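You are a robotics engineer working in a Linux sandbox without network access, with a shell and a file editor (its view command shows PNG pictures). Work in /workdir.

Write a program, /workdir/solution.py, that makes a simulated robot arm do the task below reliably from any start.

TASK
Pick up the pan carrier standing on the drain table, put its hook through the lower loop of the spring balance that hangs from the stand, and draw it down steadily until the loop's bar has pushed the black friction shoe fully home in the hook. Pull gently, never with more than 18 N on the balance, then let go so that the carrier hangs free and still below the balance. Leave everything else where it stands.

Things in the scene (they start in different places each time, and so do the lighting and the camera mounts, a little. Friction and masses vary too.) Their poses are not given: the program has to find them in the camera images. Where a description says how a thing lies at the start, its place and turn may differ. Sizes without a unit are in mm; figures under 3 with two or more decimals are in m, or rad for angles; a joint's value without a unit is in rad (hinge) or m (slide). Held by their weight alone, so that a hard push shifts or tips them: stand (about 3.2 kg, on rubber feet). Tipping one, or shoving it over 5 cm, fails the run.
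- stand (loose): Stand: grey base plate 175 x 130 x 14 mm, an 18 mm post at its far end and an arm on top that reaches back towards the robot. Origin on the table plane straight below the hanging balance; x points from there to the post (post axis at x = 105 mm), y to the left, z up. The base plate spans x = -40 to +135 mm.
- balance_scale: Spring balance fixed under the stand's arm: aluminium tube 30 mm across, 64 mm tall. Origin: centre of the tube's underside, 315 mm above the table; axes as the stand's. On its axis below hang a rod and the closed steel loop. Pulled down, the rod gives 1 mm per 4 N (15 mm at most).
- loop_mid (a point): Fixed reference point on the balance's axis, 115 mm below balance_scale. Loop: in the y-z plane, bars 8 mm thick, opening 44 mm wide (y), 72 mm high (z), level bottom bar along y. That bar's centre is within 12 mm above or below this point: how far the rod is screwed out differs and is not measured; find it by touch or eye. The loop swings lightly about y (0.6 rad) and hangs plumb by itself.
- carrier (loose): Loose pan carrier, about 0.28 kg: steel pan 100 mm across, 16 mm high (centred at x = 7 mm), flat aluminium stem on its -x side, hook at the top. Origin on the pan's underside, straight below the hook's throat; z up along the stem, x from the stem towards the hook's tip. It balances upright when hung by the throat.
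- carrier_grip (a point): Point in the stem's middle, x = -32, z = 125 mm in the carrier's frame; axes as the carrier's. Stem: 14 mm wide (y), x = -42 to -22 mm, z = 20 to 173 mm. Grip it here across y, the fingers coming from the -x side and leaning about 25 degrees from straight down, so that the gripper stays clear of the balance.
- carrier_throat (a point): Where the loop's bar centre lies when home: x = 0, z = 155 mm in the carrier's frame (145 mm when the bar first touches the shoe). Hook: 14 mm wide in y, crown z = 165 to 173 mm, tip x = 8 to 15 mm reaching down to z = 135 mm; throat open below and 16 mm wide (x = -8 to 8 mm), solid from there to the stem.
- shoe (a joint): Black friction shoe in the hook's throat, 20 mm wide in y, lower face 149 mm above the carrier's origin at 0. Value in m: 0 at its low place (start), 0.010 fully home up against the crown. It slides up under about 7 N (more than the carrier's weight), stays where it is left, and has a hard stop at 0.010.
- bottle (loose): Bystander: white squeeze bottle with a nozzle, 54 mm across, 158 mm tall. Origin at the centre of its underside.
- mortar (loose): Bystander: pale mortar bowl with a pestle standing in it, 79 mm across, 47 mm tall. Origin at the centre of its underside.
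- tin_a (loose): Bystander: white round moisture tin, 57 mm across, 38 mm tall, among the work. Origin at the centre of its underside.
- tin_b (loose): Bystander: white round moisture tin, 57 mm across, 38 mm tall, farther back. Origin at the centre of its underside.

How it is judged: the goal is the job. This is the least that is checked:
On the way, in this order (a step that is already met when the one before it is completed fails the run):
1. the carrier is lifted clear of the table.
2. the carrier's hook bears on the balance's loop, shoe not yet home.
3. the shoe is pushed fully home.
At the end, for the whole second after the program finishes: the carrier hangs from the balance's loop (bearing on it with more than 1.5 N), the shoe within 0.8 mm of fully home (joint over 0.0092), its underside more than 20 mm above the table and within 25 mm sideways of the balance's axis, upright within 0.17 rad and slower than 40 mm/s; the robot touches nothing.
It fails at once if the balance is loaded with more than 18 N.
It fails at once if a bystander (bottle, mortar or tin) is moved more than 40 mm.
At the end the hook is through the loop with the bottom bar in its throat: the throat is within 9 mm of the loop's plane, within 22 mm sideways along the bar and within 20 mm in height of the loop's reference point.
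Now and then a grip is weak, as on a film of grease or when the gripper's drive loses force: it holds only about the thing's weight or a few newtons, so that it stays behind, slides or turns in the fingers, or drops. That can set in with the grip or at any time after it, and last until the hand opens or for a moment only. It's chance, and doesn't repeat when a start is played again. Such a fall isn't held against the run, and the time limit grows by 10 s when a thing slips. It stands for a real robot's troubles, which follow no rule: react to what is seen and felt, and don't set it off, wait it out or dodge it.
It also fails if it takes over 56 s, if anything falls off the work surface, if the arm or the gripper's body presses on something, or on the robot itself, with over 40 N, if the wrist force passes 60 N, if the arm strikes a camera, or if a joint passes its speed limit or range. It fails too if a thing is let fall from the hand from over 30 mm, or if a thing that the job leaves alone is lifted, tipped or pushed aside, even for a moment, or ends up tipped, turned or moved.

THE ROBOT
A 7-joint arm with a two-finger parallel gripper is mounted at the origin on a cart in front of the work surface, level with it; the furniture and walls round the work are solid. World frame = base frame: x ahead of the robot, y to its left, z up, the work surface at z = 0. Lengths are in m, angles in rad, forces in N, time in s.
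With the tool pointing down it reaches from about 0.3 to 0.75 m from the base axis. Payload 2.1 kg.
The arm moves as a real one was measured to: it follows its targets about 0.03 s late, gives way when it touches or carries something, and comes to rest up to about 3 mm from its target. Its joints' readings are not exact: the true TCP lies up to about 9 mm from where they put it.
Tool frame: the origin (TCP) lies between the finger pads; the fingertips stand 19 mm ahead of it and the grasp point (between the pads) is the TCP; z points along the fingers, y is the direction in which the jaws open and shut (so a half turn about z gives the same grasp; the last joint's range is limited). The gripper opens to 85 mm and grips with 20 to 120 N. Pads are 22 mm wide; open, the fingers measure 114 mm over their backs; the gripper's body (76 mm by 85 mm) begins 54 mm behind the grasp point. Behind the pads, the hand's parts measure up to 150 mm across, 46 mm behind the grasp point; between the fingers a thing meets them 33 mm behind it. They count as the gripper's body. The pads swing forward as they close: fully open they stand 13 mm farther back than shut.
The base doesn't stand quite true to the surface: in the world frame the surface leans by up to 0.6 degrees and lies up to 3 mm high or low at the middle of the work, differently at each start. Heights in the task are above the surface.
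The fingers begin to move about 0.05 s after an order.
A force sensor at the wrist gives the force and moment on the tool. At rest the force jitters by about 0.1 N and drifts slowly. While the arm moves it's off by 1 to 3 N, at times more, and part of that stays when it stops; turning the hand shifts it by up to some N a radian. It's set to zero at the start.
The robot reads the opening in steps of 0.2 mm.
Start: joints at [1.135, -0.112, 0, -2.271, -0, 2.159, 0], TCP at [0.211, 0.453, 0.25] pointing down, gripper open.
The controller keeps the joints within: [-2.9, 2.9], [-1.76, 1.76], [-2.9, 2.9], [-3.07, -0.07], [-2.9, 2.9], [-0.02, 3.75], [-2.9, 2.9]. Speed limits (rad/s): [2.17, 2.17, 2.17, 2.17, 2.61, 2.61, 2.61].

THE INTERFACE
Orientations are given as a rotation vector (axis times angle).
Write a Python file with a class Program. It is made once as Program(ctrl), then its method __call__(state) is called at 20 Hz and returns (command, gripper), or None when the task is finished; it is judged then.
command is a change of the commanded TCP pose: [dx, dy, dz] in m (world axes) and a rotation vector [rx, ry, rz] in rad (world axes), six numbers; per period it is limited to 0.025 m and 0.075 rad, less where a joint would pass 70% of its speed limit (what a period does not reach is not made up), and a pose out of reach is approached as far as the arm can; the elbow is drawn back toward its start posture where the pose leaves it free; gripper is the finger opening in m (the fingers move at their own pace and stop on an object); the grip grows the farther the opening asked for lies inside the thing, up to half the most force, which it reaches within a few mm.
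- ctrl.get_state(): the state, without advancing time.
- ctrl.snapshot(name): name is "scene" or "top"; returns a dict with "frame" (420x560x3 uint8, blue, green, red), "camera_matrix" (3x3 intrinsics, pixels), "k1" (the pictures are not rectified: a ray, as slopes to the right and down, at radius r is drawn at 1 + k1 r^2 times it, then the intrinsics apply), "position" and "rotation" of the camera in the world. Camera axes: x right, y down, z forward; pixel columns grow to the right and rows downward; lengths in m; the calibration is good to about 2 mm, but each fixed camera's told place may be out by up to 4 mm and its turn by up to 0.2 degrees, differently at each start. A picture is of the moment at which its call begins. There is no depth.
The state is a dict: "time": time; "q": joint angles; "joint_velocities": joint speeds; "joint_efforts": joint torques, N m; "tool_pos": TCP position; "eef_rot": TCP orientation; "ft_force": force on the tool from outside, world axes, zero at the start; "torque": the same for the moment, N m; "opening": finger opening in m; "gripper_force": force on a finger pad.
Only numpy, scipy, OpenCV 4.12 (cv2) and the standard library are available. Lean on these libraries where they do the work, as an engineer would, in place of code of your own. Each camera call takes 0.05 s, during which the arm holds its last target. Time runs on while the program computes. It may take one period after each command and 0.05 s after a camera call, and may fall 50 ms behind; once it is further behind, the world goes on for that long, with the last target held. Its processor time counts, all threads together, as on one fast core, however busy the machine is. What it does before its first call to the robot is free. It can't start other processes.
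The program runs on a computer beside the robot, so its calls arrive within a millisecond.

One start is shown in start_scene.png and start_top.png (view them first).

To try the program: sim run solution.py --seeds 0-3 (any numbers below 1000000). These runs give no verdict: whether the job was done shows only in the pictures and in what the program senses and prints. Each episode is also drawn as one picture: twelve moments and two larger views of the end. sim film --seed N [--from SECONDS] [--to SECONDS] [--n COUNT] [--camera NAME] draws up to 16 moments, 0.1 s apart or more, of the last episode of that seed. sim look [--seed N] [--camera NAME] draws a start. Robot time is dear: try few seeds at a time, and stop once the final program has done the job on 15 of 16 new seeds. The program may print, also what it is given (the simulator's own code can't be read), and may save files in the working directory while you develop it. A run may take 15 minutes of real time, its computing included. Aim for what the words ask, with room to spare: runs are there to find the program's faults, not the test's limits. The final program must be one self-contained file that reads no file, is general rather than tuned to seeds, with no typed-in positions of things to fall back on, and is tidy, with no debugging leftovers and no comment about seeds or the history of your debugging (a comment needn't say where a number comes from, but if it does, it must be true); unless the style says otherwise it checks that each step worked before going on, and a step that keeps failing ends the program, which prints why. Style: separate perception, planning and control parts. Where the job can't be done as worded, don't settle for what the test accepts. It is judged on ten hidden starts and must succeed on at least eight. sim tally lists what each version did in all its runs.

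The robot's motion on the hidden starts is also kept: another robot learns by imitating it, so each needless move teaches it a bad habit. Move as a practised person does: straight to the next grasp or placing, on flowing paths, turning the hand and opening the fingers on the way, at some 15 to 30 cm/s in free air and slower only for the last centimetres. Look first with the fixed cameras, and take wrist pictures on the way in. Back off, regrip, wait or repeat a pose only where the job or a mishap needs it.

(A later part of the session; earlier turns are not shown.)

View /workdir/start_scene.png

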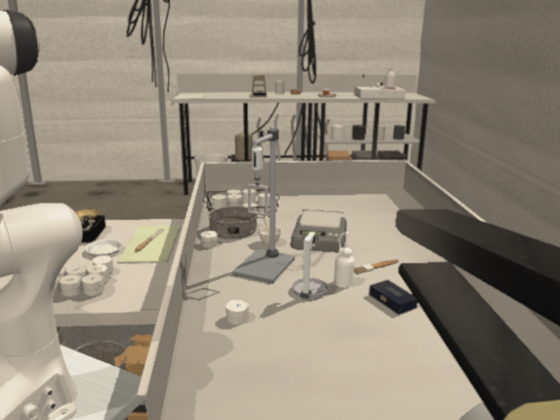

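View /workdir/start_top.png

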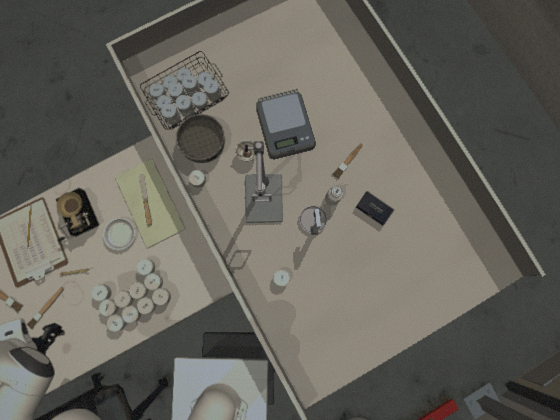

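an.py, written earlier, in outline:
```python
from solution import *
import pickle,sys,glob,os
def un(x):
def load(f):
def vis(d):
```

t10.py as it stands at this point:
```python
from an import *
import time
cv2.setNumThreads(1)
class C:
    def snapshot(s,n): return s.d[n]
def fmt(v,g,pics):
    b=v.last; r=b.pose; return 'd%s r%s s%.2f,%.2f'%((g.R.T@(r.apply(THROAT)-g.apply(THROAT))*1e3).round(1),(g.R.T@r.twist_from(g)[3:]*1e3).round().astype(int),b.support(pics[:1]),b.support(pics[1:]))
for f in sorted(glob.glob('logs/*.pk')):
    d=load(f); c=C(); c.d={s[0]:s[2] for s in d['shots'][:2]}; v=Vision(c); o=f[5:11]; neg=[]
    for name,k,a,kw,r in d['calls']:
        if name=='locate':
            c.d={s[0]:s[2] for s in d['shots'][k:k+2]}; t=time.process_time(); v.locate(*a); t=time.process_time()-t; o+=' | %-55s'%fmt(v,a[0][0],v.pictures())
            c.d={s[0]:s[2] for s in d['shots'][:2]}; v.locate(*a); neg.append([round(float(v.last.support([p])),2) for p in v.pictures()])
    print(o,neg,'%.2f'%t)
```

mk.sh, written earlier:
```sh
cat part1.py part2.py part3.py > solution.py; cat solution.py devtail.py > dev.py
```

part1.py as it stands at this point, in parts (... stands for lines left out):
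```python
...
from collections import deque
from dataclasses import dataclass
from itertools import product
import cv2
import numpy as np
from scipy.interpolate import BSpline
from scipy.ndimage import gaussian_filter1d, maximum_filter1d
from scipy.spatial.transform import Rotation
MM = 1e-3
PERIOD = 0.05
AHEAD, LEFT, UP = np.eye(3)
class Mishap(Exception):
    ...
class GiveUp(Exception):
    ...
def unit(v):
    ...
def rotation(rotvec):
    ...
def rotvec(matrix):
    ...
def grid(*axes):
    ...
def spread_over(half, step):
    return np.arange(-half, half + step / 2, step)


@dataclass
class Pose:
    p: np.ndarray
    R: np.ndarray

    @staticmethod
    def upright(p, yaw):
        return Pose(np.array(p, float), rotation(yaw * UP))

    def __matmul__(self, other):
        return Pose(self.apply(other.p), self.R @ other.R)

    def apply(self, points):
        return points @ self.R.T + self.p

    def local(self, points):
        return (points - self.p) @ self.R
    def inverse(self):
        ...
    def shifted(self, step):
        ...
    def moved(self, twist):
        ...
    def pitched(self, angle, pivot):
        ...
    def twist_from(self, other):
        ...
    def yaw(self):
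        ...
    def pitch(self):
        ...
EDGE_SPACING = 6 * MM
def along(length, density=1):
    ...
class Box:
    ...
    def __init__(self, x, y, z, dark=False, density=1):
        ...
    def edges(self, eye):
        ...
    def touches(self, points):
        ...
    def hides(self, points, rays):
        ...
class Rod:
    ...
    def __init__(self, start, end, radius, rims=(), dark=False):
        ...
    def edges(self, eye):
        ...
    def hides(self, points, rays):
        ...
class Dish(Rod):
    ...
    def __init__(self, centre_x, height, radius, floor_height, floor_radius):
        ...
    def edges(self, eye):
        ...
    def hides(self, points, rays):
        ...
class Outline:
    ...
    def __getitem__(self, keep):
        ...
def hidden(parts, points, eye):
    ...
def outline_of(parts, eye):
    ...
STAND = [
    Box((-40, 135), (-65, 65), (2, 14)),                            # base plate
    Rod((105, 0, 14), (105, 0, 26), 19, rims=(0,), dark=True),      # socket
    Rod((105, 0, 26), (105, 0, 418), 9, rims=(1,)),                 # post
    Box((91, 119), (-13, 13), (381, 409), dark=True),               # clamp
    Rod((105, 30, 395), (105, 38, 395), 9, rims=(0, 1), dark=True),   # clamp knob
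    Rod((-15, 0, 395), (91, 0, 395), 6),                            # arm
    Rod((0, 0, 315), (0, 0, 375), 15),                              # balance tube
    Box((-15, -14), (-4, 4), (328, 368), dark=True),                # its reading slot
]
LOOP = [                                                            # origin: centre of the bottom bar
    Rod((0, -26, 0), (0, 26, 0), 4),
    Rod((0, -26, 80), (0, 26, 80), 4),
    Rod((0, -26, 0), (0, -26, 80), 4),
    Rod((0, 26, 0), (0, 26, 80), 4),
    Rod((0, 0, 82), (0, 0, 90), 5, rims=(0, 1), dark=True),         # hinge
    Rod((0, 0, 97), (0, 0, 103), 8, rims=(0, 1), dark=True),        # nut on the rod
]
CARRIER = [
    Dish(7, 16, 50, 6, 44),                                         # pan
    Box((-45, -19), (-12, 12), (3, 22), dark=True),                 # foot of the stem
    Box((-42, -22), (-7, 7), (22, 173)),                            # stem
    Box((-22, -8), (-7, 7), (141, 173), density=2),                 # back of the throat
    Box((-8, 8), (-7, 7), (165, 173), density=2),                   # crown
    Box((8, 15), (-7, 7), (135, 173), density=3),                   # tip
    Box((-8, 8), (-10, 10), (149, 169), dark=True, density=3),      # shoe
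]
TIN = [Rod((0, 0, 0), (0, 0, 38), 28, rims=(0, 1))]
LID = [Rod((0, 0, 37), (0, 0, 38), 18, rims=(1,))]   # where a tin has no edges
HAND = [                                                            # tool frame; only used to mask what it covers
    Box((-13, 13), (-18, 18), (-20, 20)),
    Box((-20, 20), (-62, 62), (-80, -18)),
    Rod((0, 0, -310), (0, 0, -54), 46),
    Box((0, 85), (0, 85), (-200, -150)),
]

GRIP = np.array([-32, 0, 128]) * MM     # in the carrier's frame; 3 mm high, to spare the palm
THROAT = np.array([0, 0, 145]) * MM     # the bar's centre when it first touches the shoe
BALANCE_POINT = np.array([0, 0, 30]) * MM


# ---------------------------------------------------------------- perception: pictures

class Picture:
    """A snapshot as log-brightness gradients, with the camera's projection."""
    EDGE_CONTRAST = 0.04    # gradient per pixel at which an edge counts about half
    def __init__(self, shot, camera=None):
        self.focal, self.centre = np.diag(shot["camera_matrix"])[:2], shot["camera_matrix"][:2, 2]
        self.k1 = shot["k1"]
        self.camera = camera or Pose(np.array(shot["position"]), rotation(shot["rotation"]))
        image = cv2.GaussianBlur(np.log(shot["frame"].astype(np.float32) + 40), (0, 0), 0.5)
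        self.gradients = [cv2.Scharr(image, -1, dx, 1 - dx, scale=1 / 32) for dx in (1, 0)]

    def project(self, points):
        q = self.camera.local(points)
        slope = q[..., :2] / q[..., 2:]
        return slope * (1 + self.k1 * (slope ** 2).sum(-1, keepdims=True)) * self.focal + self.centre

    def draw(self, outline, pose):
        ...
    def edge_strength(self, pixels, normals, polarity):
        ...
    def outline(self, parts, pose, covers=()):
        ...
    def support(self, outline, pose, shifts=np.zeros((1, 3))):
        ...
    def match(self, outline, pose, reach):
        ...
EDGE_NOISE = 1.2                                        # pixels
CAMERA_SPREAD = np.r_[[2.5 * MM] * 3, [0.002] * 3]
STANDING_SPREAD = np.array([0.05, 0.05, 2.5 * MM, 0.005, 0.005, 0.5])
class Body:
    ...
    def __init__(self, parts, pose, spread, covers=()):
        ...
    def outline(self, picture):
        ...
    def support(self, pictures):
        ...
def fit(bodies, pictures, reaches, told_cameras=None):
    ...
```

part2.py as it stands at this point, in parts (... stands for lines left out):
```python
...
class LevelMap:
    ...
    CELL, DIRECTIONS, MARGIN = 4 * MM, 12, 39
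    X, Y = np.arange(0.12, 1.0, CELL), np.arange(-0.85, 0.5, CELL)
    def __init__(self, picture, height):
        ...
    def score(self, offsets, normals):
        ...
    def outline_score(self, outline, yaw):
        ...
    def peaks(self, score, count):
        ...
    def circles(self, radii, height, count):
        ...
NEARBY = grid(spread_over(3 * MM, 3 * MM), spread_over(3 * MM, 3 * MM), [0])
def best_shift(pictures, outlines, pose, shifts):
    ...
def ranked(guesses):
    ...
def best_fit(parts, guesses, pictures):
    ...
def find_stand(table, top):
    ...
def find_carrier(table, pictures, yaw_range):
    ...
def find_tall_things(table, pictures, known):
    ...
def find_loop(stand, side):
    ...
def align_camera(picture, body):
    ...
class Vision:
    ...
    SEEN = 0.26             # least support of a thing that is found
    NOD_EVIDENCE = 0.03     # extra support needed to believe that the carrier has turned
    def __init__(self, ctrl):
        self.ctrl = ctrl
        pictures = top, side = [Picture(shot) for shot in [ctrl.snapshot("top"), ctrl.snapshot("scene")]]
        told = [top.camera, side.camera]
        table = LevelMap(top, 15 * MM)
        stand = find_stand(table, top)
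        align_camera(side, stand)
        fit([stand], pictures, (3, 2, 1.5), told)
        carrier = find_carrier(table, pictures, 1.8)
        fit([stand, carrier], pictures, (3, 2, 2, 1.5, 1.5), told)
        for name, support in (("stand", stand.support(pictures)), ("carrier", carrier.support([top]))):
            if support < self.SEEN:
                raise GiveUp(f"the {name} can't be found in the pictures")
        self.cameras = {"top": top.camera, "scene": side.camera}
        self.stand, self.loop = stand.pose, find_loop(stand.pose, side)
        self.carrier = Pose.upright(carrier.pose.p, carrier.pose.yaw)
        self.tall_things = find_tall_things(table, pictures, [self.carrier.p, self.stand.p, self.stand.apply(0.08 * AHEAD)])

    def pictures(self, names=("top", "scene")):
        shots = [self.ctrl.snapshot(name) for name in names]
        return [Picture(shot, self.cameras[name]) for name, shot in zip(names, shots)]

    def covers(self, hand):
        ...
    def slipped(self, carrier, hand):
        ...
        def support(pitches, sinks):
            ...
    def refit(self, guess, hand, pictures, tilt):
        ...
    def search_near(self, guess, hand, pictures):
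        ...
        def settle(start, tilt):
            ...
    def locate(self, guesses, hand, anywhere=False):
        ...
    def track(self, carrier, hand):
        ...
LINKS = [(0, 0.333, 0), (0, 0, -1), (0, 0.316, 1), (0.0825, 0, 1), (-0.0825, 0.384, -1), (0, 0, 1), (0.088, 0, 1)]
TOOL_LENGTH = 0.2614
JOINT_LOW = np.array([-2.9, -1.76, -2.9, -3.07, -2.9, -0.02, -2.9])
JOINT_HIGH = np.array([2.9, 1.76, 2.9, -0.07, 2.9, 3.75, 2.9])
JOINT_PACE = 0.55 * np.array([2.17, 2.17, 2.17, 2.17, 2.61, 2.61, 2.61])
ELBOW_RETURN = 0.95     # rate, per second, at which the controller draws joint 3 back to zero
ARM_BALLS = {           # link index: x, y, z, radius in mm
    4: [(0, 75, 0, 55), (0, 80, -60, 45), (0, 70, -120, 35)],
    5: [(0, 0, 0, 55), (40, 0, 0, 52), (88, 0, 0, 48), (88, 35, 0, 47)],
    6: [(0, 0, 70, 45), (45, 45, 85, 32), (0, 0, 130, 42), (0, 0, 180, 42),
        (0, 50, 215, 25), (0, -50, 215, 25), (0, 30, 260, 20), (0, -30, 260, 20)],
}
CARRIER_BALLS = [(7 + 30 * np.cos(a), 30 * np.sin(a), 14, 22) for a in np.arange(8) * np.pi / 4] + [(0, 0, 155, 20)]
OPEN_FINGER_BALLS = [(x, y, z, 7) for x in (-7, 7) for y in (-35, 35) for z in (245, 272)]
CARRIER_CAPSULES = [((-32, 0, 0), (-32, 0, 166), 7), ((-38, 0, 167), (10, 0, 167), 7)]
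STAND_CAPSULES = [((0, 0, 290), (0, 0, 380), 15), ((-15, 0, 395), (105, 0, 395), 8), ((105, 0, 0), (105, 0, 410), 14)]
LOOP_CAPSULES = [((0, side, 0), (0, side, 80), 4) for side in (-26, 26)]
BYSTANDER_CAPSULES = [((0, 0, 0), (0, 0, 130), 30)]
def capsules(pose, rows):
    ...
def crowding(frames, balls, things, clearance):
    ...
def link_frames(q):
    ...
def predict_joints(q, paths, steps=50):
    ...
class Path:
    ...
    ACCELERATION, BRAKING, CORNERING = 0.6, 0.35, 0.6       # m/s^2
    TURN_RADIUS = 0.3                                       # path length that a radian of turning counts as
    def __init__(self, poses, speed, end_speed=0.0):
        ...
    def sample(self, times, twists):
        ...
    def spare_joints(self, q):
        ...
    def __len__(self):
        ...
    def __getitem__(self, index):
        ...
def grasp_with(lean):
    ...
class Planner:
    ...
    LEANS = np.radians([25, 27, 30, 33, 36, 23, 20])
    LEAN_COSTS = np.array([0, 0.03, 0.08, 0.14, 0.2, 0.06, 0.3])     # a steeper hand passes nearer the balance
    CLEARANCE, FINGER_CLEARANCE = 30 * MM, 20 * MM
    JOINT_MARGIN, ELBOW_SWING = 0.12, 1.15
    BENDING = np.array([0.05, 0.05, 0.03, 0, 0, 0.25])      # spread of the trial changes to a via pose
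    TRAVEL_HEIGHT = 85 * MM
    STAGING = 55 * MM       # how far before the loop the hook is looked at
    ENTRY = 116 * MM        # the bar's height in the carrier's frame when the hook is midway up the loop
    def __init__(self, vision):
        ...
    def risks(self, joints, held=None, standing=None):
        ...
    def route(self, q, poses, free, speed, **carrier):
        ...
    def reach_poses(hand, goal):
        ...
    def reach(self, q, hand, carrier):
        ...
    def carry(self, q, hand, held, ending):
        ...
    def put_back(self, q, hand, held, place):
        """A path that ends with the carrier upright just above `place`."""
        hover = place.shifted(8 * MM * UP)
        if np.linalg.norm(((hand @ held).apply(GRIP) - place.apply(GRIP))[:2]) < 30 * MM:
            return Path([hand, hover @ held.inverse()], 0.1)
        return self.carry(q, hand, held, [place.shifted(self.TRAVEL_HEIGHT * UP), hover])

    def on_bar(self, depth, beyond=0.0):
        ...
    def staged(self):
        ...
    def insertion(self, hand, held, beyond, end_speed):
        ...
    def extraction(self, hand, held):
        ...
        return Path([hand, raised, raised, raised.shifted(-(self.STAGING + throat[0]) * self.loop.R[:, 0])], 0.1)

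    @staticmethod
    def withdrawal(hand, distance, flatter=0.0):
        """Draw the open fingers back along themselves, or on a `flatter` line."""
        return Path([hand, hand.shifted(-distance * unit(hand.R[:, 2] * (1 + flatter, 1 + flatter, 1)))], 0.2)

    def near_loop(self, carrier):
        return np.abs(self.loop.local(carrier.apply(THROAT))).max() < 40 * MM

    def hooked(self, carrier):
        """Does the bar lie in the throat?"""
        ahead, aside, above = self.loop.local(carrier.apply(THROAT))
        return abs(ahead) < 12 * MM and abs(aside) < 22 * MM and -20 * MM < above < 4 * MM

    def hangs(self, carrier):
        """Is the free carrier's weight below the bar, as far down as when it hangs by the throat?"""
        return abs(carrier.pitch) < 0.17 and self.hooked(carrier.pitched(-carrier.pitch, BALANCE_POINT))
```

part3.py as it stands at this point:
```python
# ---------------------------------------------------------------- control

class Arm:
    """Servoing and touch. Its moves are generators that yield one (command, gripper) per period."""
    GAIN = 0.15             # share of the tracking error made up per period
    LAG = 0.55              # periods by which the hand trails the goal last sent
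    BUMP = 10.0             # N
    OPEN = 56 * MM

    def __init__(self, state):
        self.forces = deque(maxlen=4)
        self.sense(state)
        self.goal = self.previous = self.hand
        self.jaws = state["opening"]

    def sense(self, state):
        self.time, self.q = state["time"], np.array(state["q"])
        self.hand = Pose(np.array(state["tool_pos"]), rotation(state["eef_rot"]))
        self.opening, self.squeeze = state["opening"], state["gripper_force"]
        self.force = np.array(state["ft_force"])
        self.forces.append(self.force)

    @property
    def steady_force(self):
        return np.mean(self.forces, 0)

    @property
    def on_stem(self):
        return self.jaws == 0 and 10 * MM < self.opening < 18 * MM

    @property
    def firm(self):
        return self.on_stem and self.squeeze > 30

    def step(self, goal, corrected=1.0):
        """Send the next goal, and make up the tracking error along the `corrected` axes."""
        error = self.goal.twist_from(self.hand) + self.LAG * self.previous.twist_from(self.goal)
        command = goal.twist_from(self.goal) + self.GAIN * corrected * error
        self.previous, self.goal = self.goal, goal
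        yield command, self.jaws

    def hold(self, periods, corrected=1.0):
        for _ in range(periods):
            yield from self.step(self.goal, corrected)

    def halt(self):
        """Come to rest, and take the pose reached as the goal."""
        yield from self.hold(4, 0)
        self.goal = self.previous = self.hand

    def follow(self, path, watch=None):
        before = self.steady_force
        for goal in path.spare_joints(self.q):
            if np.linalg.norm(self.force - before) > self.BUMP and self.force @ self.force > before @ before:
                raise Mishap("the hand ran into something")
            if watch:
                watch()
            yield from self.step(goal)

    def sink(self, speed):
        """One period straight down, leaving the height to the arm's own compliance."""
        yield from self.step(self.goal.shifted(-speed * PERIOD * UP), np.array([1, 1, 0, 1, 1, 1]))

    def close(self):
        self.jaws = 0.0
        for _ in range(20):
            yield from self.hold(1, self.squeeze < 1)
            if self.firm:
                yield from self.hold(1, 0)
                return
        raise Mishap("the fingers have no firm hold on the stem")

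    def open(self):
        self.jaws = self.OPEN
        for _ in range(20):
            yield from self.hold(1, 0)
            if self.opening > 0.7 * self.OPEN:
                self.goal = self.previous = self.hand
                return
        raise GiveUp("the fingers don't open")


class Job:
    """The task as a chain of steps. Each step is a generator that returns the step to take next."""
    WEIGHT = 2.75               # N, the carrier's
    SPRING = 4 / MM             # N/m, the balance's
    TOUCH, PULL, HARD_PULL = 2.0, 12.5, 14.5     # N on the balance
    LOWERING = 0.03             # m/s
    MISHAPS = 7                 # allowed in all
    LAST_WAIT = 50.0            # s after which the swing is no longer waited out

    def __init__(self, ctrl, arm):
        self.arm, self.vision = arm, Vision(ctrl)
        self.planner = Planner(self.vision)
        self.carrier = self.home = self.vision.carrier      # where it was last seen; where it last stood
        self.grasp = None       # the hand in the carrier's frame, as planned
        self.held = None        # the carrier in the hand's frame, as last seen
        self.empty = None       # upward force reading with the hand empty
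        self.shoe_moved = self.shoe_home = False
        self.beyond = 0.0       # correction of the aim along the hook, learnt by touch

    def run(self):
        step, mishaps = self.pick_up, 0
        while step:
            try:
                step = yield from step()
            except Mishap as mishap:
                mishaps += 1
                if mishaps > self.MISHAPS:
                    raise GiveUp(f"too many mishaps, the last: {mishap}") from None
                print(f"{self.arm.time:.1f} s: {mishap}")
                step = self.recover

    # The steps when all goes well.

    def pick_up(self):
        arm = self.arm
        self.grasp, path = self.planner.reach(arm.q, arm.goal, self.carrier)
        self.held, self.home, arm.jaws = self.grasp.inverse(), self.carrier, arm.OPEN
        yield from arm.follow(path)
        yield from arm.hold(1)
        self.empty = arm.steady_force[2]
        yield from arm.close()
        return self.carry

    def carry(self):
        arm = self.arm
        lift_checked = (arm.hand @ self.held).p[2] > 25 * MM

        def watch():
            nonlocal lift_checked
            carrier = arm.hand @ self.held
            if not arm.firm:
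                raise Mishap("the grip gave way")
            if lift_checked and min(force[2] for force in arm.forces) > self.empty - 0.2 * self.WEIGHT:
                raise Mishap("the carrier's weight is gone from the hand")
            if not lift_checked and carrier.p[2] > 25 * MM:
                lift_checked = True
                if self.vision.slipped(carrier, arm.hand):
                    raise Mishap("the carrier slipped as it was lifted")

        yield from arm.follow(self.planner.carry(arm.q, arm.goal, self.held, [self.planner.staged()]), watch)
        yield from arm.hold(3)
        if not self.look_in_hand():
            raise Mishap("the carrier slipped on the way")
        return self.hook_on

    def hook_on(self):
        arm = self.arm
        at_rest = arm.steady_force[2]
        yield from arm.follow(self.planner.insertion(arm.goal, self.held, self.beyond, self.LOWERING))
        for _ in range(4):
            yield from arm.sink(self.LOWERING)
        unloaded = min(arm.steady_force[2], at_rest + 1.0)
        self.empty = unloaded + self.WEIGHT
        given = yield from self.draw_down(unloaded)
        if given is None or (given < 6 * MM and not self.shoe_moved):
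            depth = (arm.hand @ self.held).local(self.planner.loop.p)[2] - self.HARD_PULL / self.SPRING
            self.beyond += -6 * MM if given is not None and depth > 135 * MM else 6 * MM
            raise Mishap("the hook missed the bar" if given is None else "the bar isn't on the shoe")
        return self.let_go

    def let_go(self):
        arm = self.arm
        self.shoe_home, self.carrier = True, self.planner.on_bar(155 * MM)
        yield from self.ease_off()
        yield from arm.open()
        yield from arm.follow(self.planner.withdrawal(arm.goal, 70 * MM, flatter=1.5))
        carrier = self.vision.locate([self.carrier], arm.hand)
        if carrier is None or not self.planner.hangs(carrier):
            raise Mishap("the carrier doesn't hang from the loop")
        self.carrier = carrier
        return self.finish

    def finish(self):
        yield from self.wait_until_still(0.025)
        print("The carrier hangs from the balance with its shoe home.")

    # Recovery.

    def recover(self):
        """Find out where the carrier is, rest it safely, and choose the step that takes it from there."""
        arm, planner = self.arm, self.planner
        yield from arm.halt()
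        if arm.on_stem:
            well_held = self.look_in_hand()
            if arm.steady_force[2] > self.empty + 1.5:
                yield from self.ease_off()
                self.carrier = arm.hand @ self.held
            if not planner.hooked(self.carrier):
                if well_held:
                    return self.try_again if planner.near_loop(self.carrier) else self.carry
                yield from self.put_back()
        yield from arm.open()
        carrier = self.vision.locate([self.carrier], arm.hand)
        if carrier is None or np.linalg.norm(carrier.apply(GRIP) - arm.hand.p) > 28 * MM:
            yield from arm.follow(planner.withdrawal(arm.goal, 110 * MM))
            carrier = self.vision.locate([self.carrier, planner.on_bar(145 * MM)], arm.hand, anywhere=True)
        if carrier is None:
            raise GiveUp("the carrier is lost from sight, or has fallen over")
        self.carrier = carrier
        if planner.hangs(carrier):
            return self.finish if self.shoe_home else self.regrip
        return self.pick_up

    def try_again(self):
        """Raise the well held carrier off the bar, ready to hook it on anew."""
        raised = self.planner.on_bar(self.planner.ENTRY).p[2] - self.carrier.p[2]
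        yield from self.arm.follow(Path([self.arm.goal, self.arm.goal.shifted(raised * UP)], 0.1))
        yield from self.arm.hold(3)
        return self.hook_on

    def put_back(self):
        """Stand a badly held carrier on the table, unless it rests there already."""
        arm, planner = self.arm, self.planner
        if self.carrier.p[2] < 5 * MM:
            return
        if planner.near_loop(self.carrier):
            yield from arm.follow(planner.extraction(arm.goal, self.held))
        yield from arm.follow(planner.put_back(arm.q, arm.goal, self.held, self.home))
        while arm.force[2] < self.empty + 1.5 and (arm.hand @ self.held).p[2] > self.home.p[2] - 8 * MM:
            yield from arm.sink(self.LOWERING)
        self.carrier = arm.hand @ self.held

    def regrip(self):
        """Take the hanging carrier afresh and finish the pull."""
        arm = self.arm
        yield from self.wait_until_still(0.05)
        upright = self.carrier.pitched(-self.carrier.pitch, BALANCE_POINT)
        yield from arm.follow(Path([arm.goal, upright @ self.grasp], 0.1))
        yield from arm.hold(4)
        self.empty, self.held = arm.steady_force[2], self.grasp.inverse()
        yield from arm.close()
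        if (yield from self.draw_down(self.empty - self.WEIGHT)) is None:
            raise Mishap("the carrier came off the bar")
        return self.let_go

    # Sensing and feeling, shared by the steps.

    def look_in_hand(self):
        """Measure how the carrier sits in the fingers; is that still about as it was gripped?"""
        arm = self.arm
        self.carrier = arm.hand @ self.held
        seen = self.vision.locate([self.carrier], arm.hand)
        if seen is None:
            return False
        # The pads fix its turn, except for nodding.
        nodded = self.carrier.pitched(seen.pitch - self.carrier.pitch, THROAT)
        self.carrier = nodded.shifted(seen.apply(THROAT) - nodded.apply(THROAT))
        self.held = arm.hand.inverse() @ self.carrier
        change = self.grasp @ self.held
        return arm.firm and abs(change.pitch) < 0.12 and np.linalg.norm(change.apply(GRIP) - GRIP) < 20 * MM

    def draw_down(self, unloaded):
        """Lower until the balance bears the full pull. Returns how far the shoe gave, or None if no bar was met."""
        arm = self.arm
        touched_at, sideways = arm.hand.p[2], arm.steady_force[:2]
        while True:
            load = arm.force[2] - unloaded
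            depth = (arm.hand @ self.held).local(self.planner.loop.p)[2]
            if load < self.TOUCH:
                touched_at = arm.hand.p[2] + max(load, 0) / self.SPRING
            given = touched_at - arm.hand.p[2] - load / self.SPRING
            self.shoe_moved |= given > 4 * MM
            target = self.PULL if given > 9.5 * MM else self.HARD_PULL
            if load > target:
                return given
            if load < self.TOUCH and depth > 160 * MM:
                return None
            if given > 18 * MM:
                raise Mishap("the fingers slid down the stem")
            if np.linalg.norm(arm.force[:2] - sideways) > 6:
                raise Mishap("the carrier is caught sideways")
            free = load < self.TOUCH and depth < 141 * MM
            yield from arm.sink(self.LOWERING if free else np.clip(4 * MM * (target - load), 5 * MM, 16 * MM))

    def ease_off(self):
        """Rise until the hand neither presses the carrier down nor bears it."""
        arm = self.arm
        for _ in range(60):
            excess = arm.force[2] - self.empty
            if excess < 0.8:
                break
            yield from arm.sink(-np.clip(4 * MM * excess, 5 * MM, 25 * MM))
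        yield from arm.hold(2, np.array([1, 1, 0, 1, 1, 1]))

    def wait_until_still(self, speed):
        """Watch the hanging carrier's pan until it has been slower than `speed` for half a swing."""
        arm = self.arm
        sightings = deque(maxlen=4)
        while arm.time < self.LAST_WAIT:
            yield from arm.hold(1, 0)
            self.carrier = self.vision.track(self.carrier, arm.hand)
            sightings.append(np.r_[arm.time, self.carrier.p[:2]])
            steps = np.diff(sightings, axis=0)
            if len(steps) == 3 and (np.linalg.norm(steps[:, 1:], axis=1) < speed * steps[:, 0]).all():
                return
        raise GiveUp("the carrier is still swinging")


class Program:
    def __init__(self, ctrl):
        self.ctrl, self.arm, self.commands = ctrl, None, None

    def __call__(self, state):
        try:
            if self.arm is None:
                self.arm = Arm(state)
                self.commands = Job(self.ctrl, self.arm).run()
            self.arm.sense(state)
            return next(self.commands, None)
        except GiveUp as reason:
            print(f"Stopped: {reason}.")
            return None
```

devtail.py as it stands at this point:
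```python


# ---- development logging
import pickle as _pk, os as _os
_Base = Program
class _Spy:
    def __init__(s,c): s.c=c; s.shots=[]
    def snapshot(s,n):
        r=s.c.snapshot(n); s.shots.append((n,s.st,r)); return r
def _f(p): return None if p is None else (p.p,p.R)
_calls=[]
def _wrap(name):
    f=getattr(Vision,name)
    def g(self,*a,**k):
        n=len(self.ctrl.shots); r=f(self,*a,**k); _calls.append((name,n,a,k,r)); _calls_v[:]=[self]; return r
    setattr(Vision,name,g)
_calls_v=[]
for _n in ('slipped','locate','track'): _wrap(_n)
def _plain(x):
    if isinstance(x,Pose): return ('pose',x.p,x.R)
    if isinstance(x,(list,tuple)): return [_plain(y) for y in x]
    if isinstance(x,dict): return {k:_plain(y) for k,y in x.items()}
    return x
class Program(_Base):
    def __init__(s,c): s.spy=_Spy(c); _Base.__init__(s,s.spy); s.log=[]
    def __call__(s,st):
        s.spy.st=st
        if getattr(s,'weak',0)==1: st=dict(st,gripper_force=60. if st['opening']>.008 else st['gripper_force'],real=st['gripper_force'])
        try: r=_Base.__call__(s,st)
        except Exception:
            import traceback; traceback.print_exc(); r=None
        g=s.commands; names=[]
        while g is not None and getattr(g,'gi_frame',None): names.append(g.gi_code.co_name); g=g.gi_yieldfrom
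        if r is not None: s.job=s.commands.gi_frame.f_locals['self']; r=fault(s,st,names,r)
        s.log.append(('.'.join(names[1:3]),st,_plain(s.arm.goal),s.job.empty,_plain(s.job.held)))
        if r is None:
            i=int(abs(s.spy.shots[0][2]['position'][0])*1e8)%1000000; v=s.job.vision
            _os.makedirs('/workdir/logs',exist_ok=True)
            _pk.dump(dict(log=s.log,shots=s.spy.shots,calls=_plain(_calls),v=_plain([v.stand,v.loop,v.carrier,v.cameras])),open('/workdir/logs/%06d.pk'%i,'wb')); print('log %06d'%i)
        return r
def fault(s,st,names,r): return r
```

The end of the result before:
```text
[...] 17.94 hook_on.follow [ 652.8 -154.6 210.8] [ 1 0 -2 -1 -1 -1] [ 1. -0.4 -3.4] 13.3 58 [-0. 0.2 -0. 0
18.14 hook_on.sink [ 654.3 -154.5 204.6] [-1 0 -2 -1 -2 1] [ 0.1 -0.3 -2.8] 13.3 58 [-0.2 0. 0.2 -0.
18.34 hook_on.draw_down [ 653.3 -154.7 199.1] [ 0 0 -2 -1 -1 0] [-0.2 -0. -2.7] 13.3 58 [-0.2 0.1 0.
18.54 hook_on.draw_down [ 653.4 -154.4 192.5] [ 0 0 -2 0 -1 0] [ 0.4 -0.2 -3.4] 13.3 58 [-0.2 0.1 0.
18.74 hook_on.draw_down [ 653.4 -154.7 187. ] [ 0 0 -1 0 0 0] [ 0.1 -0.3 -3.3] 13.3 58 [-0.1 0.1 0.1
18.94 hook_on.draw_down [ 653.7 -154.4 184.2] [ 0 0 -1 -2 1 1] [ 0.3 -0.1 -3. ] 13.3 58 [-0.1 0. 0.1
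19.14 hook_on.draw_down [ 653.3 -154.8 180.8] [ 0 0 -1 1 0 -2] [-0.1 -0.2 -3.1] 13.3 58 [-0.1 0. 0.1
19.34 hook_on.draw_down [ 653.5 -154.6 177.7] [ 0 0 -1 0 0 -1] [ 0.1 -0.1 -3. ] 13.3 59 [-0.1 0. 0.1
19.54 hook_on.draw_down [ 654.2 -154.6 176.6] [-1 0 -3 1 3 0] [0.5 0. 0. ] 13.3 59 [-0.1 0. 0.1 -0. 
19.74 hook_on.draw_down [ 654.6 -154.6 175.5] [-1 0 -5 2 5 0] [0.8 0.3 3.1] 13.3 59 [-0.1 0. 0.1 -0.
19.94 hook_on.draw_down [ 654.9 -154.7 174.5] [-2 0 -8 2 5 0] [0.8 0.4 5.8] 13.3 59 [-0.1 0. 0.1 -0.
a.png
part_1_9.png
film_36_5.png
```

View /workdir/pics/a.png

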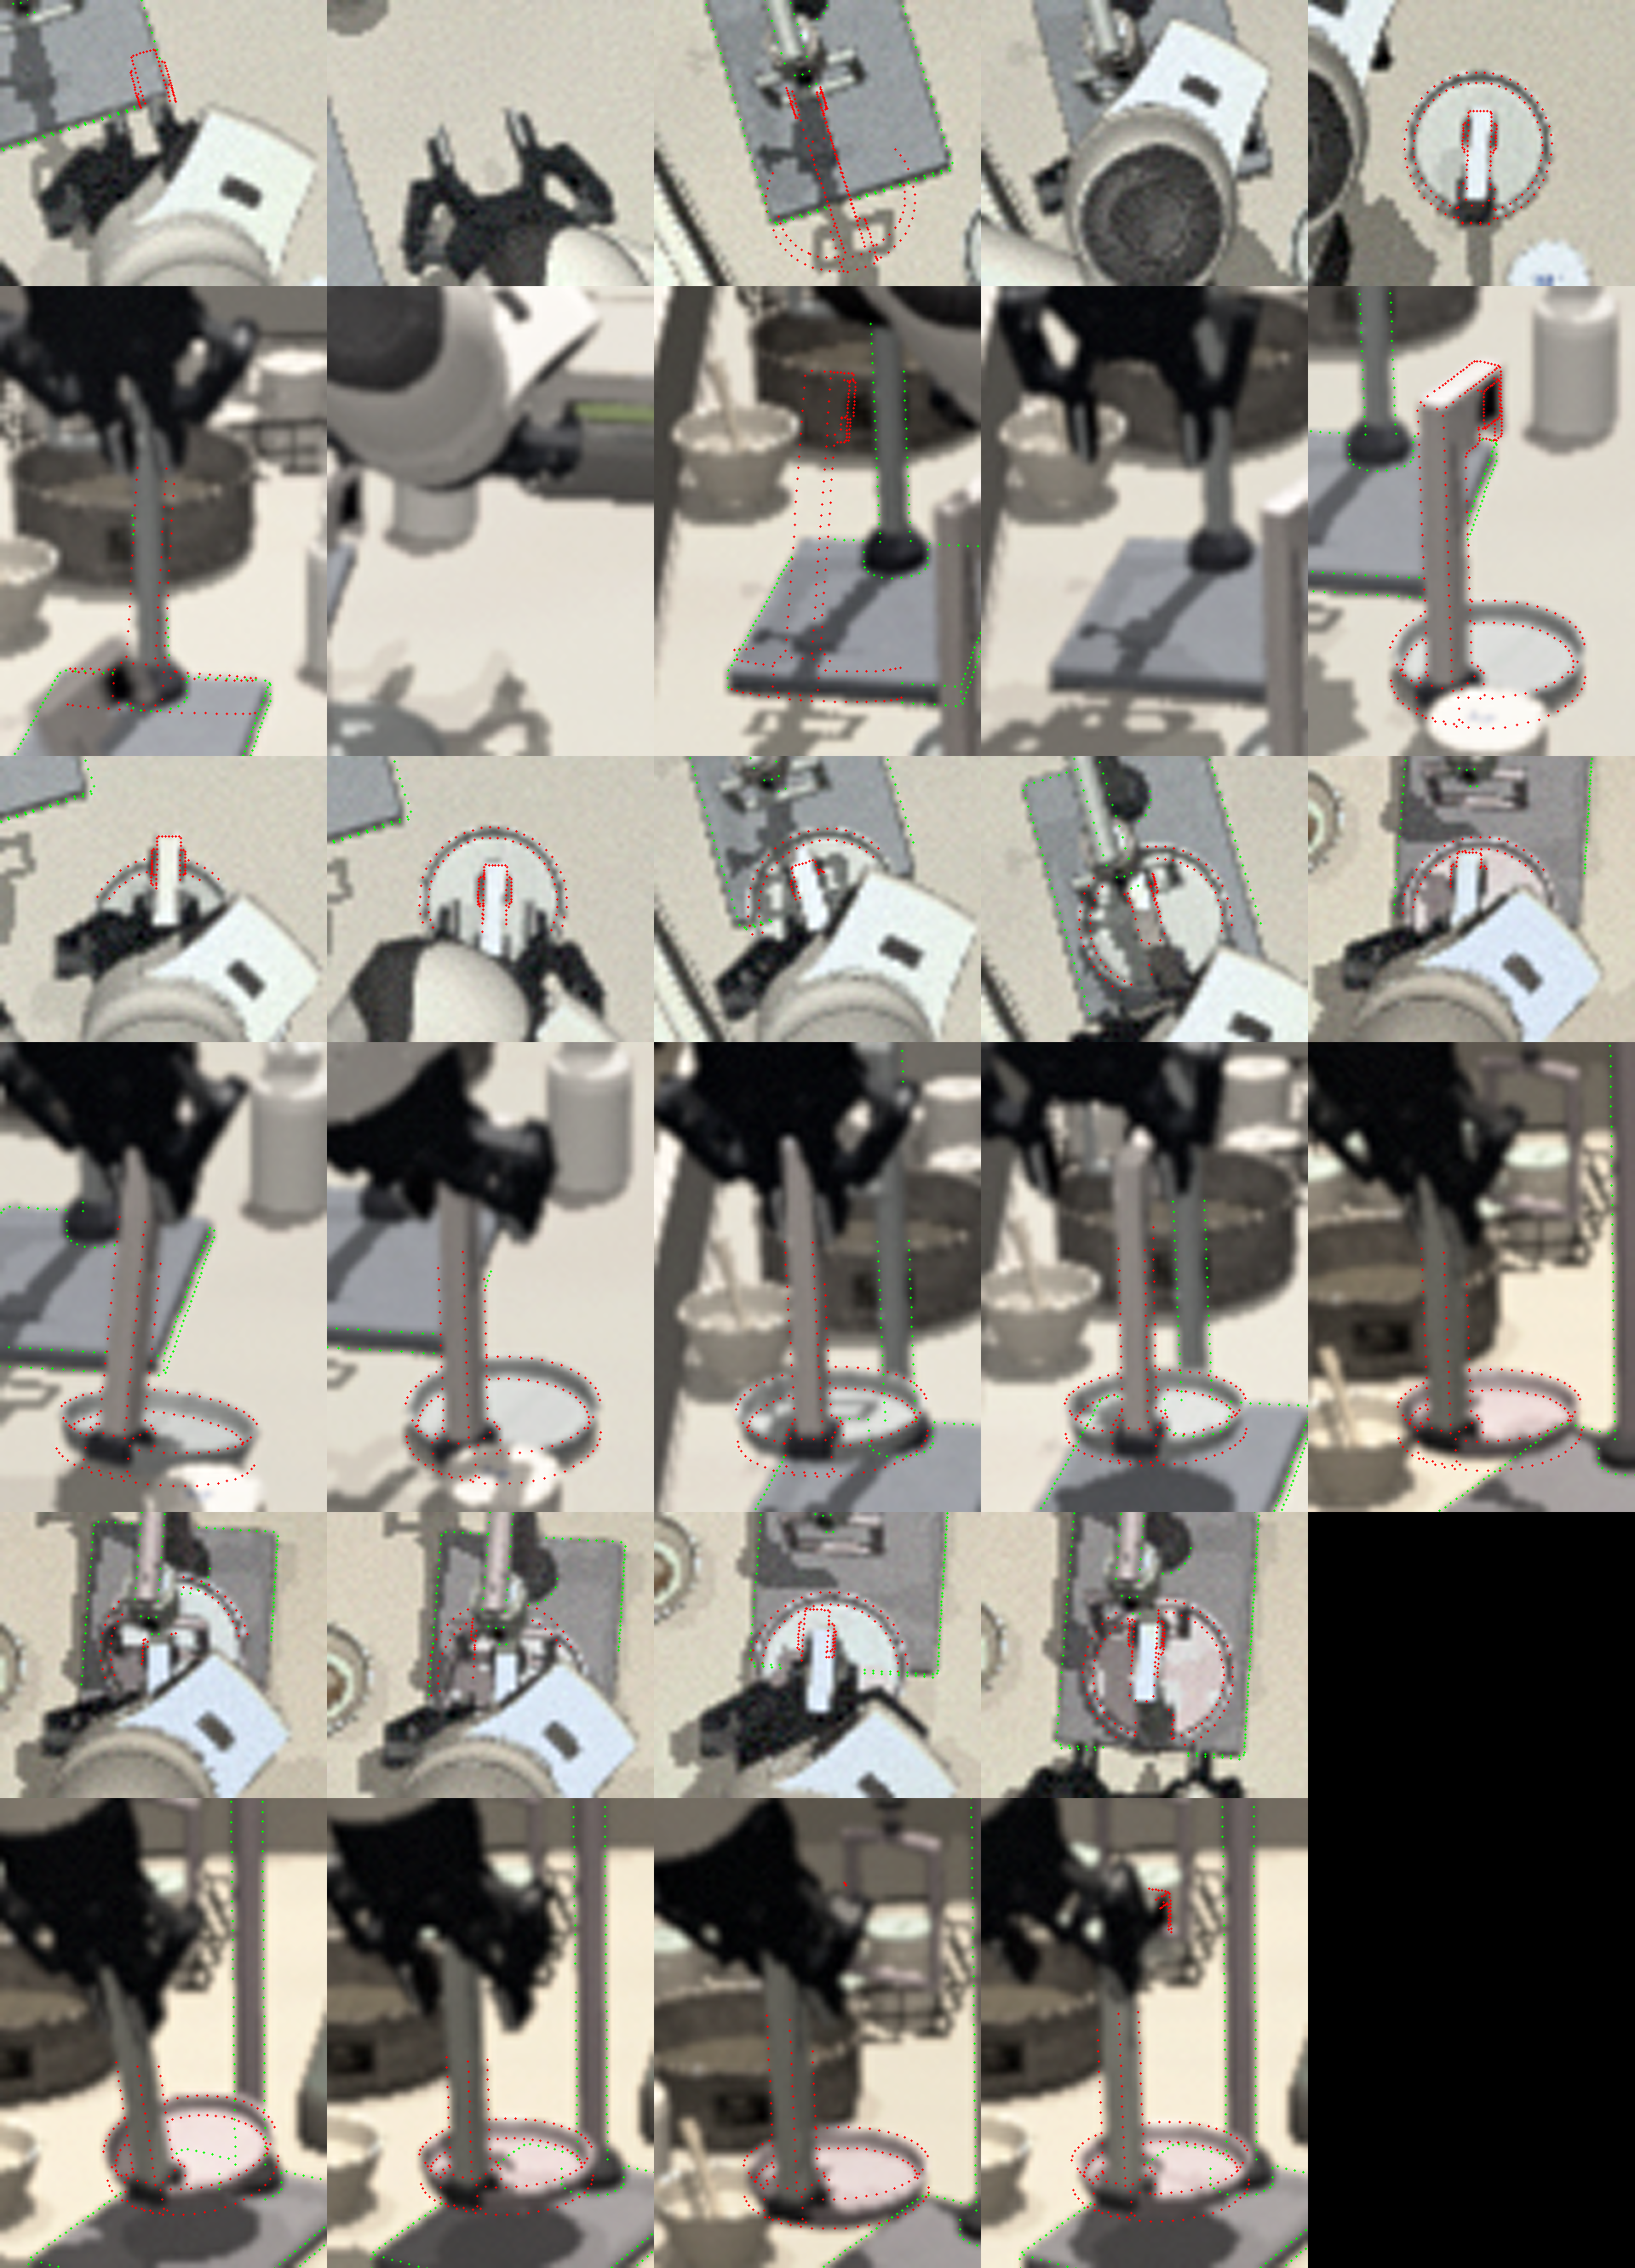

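```bash
cd /workdir; python3 - <<'E'
s=open('part1.py').read()
s=s.replace('''    def project(self, points):''','''    def erase(self, parts, pose):
        """Wipe out a body's edges, leaving the picture as background."""
        mask = np.zeros(self.gradients[0].shape[:2], np.uint8)
        pixels = self.project(pose.apply(self.outline(parts, pose).points))
        mask[tuple(np.clip(pixels[:, ::-1].round().astype(int), 0, np.array(mask.shape) - 1).T)] = 1
        mask = cv2.dilate(mask, np.ones((7, 7))) > 0
        for gradient in self.gradients:
            gradient[mask] = 0

    def keep_new_edges(self, background):
        """Fade the edges that the background picture shows too."""
        def energy(images):
            return cv2.blur(cv2.transform(sum(image * image for image in images), np.ones((1, 3))), (3, 3))

        change = energy([now - before for now, before in zip(self.gradients, background.gradients)])
        novelty = np.minimum(2 * change / (energy(self.gradients) + 1e-9), 1)
        self.gradients = [gradient * novelty[..., None] for gradient in self.gradients]
        return self

    def project(self, points):''')
open('part1.py','w').write(s)
s=open('part2.py').read()
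s=s.replace('''        self.cameras = {"top": top.camera, "scene": side.camera}
''','')
s=s.replace('''self.stand.apply(0.08 * AHEAD)])
''','''self.stand.apply(0.08 * AHEAD)])
        self.backgrounds = {"top": top, "scene": side}
        for picture in pictures:
            picture.erase(CARRIER, carrier.pose)
''')
s=s.replace('''        shots = [self.ctrl.snapshot(name) for name in names]
        return [Picture(shot, self.cameras[name]) for name, shot in zip(names, shots)]''','''        shots = [(self.ctrl.snapshot(name), self.backgrounds[name]) for name in names]
        return [Picture(shot, background.camera).keep_new_edges(background) for shot, background in shots]''')
s=s.replace("hover = place.shifted(8 * MM * UP)","hover = place.shifted(25 * MM * UP)")
s=s.replace('''        """A path that ends with the carrier upright just above `place`."""
        hover''','''        """A path that ends with the carrier upright above `place`, high enough for it to dangle clear."""
        hover''')
s=s.replace('''        if np.linalg.norm(((hand @ held).apply(GRIP) - place.apply(GRIP))[:2]) < 30 * MM:
            return Path([hand, hover @ held.inverse()], 0.1)
''','''        offset = (hand @ held).apply(GRIP) - place.apply(GRIP)
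        if np.linalg.norm(offset[:2]) < 30 * MM:
            return Path([hand, place.shifted(np.clip(offset[2], 0, 25 * MM) * UP) @ held.inverse()], 0.1)
''')
a=s.index("    def hangs(")
s=s[:a]+'''    def hangs(self, carrier):
        """Is the free carrier off the ground below the loop, as far down as when it hangs by the throat?"""
        ahead, aside, above = self.loop.local(carrier.p)
        return np.hypot(ahead, aside) < 35 * MM and -166 * MM < above < -139 * MM


'''
open('part2.py','w').write(s)
s=open('part1.py').read().replace("BALANCE_POINT = np.array([0, 0, 30]) * MM\n",""); open('part1.py','w').write(s)
s=open('part3.py').read()
a=s.index("    def recover(self)"); b=s.index("    def try_again")
s=s[:a]+'''    def recover(self):
        """Rest the carrier safely, find it, and choose the step that takes it from there."""
        arm, planner = self.arm, self.planner
        yield from arm.halt()
        if arm.on_stem:
            well_held = self.look_in_hand()
            yield from self.ease_off()
            self.carrier = arm.hand @ self.held
            at_loop = planner.near_loop(self.carrier)
            if planner.hooked(self.carrier) or (at_loop and self.shoe_moved):
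                self.carrier = planner.on_bar(150 * MM)
            elif well_held and at_loop:
                return self.try_again
            elif well_held and self.bears_weight():
                return self.carry
            elif at_loop or self.bears_weight():
                yield from self.put_back(at_loop)
        yield from arm.open()
        self.carrier = yield from self.find_again()
        if planner.hangs(self.carrier):
            return self.finish if self.shoe_home else self.regrip
        return self.pick_up

    def find_again(self):
        """The free carrier: between the open fingers or, with the hand drawn back, anywhere."""
        arm, planner = self.arm, self.planner
        guess = Pose.upright(self.carrier.apply(GRIP) - rotation(self.carrier.yaw * UP) @ GRIP, self.carrier.yaw)
        carrier = self.vision.locate([guess], arm.hand)
        if carrier and np.linalg.norm(carrier.apply(GRIP) - arm.hand.p) < 28 * MM:
            return carrier
        yield from arm.follow(planner.withdrawal(arm.goal, 110 * MM))
        for attempt in range(2):
            carrier = self.vision.locate([guess, planner.on_bar(145 * MM)], arm.hand, anywhere=True)
            if carrier:
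                return carrier
            if attempt == 0:
                yield from arm.follow(planner.out_of_sight(arm.goal))
        raise GiveUp("the carrier is lost from sight, or has fallen over")

'''+s[b:]
a=s.index("    def put_back(self)"); b=s.index("    # Sensing and feeling")
s=s[:a]+'''    def put_back(self, from_loop):
        """Stand a badly held carrier where it last stood."""
        arm, planner = self.arm, self.planner
        if from_loop:
            yield from arm.follow(planner.extraction(arm.goal, self.held))
        yield from arm.follow(planner.put_back(arm.q, arm.goal, self.held, self.home), self.check_not_dropped)
        while arm.force[2] < self.empty + 1.5 and (arm.hand @ self.held).p[2] > self.home.p[2] - 8 * MM:
            yield from arm.sink(self.LOWERING)
        self.carrier = arm.hand @ self.held

    def regrip(self):
        """Take the hanging carrier afresh and finish the pull."""
        arm, planner = self.arm, self.planner
        yield from self.wait_until_still(0.05, 2.0)
        depth = np.clip(planner.loop.p[2] - self.carrier.p[2], 145 * MM, 155 * MM)
        self.held = self.first_hold or self.grasp.inverse()
        yield from arm.follow(Path([arm.goal, planner.on_bar(depth) @ self.held.inverse()], 0.1))
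        yield from arm.hold(4)
        self.empty = arm.steady_force[2]
        yield from arm.close()
        if (yield from self.draw_down(self.empty - self.WEIGHT)) is None:
            raise Mishap("the carrier came off the bar")
        return self.let_go

'''+s[b:]
s=s.replace('''    def look_in_hand(self):''','''    def bears_weight(self):
        return min(force[2] for force in self.arm.forces) < self.empty - 0.3 * self.WEIGHT

    def check_not_dropped(self):
        if not self.arm.on_stem:
            raise Mishap("the carrier dropped from the fingers")

    def look_in_hand(self):''')
s=s.replace('''            if not arm.firm:
                raise Mishap("the grip gave way")
            if lift_checked and min(force[2] for force in arm.forces) > self.empty - 0.2 * self.WEIGHT:''','''            self.check_not_dropped()
            if not arm.firm:
                raise Mishap("the grip gave way")
            if lift_checked and not self.bears_weight():''')
s=s.replace('''        if not self.look_in_hand():
            raise Mishap("the carrier slipped on the way")
''','''        if not self.look_in_hand():
            raise Mishap("the carrier slipped on the way")
        self.first_hold = self.held
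''')
s=s.replace("        self.empty = None ","        self.first_hold = None  # the same, as seen before the loop\n        self.empty = None ")
s=s.replace('''        yield from self.wait_until_still(0.025)
''','''        if not (yield from self.wait_until_still(0.025, self.LAST_WAIT - self.arm.time)):
            raise GiveUp("the carrier hangs, but is still swinging")
''')
s=s.replace("def wait_until_still(self, speed):","def wait_until_still(self, speed, patience):").replace('''        sightings = deque(maxlen=4)
        while arm.time < self.LAST_WAIT:''','''        sightings, deadline = deque(maxlen=4), arm.time + patience
        while arm.time < deadline:''').replace('''                return
        raise GiveUp("the carrier is still swinging")''','''                return True
        return False''')
s=s.replace('''        for _ in range(60):
            excess = arm.force[2] - self.empty
            if excess < 0.8:
                break
            yield from arm.sink(-np.clip(4 * MM * excess, 5 * MM, 25 * MM))
        yield from arm.hold(2, np.array([1, 1, 0, 1, 1, 1]))''','''        for _ in range(60):
            excess = arm.force[2] - self.empty
            if excess < 0.8:
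                break
            yield from arm.sink(-np.clip(4 * MM * excess, 5 * MM, 25 * MM))
        yield from arm.sink(0)''').replace("Rise until the hand neither presses the carrier down nor bears it.","Rise until the hand no longer presses the carrier down.")
open('part3.py','w').write(s)
s=open('part2.py').read()
s=s.replace('''    def near_loop(''','''    @staticmethod
    def out_of_sight(hand):
        """Up and round towards the start, so that the arm hides nothing on the table below."""
        raised, turn = hand.shifted(0.06 * UP), rotation(0.5 * UP)
        return Path([hand, raised, Pose(turn @ (0.38 * unit(hand.p * (1, 1, 0)) + 0.34 * UP), turn @ hand.R)], 0.25)

    def near_loop(''')
open('part2.py','w').write(s)
s=open('devtail.py').read().replace("v.cameras]","{k:b.camera for k,b in v.backgrounds.items()}]"); open('devtail.py','w').write(s)
E
sh mk.sh
cat > t10.py <<'E'
from an import *
import time,solution
cv2.setNumThreads(1)
class C:
    def snapshot(s,n): return s.d[n]
def fmt(v,g,pics):
    b=v.last; r=b.pose; return 'd%s p%d s%.2f,%.2f'%((g.R.T@(r.apply(THROAT)-g.apply(THROAT))*1e3).round().astype(int),r.pitch*1e3,b.support(pics[:1]),b.support(pics[1:]))
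for f in sorted(glob.glob('logs/*.pk')):
    d=load(f); c=C(); c.d={s[0]:s[2] for s in d['shots'][:2]}; v=Vision(c); o=f[5:11]; neg=[]
    for name,k,a,kw,r in d['calls']:
        if name=='locate':
            c.d={s[0]:s[2] for s in d['shots'][k:k+2]}; t=time.process_time(); v.locate(*a,**kw); t=time.process_time()-t; o+=' | %-30s'%fmt(v,a[0][0],v.pictures())
        if name=='slipped':
            c.d={'scene':d['shots'][k][2]}; t=time.process_time(); o+=' S%d'%v.slipped(*a); o+='(%.2f)'%(time.process_time()-t)
    print(o,'%.2f'%t)
E
OMP_NUM_THREADS=1 python3 t10.py
```

```text
042247 S0(0.07) | d[-1  2  0] p6 s0.37,0.43      | d[ 1  1 11] p-180 s0.30,0.47   | d[ 1  0 -3] p-2 s0.19,0.46     | d[-10   6  11] p4 s0.37,0.41   | d[-4 -2 -1] p0 s0.36,0.44      0.21
257477 S0(0.06) | d[0 2 2] p1 s0.41,0.40         | d[ 0  2 -5] p-2 s0.35,0.30     0.20
334906 S0(0.04) | d[9 8 2] p-1 s0.33,0.27        | d[-3  0 -2] p-1 s0.29,0.29     0.17
427608 S0(0.06) | d[ 3  2 -3] p89 s0.44,0.43     | d[-2 -2 -2] p0 s0.38,0.35      0.23
505518 S0(0.05) | d[ -1   5 -13] p214 s0.45,0.34 | d[-2 -1  8] p267 s0.51,0.35    | d[ 2  2 -9] p5 s0.60,0.51      | d[ 0  0 -1] p6 s0.58,0.52      S0(0.05) | d[-2  5  1] p2 s0.50,0.42      | d[ 1 -2 -3] p2 s0.38,0.32      0.20
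585249 S0(0.06) | d[1 2 1] p0 s0.48,0.42         | d[0 1 0] p0 s0.40,0.36         0.17
639876 S0(0.07) | d[-2  0  1] p3 s0.53,0.39      | d[-2  0 -2] p0 s0.37,0.33      0.19
643330 S0(0.06) | d[1 3 1] p3 s0.51,0.43         | d[ 3  2 -1] p-1 s0.39,0.38     0.21
660148 S0(0.04) | d[-17 -11 -66] p-1 s0.12,0.06  | d[-12 -12 -10] p0 s0.37,0.07   | d[-381    5   10] p0 s0.18,0.12 | d[ 8  1 -1] p390 s0.15,0.21    | d[-117 -108  -46] p1 s0.52,0.51 S1(0.04) | d[ -1   4 -14] p247 s0.42,0.47 | d[ 1 -1  0] p5 s0.55,0.54      S0(0.04) | d[-7  2 -1] p2 s0.40,0.38      | d[ 8  0 -2] p67 s0.48,0.45     0.18
685476 S0(0.05) | d[ 4 -3 -2] p0 s0.52,0.27      | d[ 3  0 -3] p3 s0.34,0.37      0.17
946183 S0(0.05) | d[-3  2  1] p4 s0.46,0.53      | d[ 0  2 -3] p1 s0.47,0.38      0.21
957657 S0(0.07) | d[ 2  1 -1] p1 s0.44,0.44      | d[ 0  2 -2] p4 s0.39,0.38      0.20
965654 S0(0.06) | d[-3 -1 -1] p0 s0.51,0.48      | d[ 0  1 -1] p-3 s0.44,0.44     0.16
```

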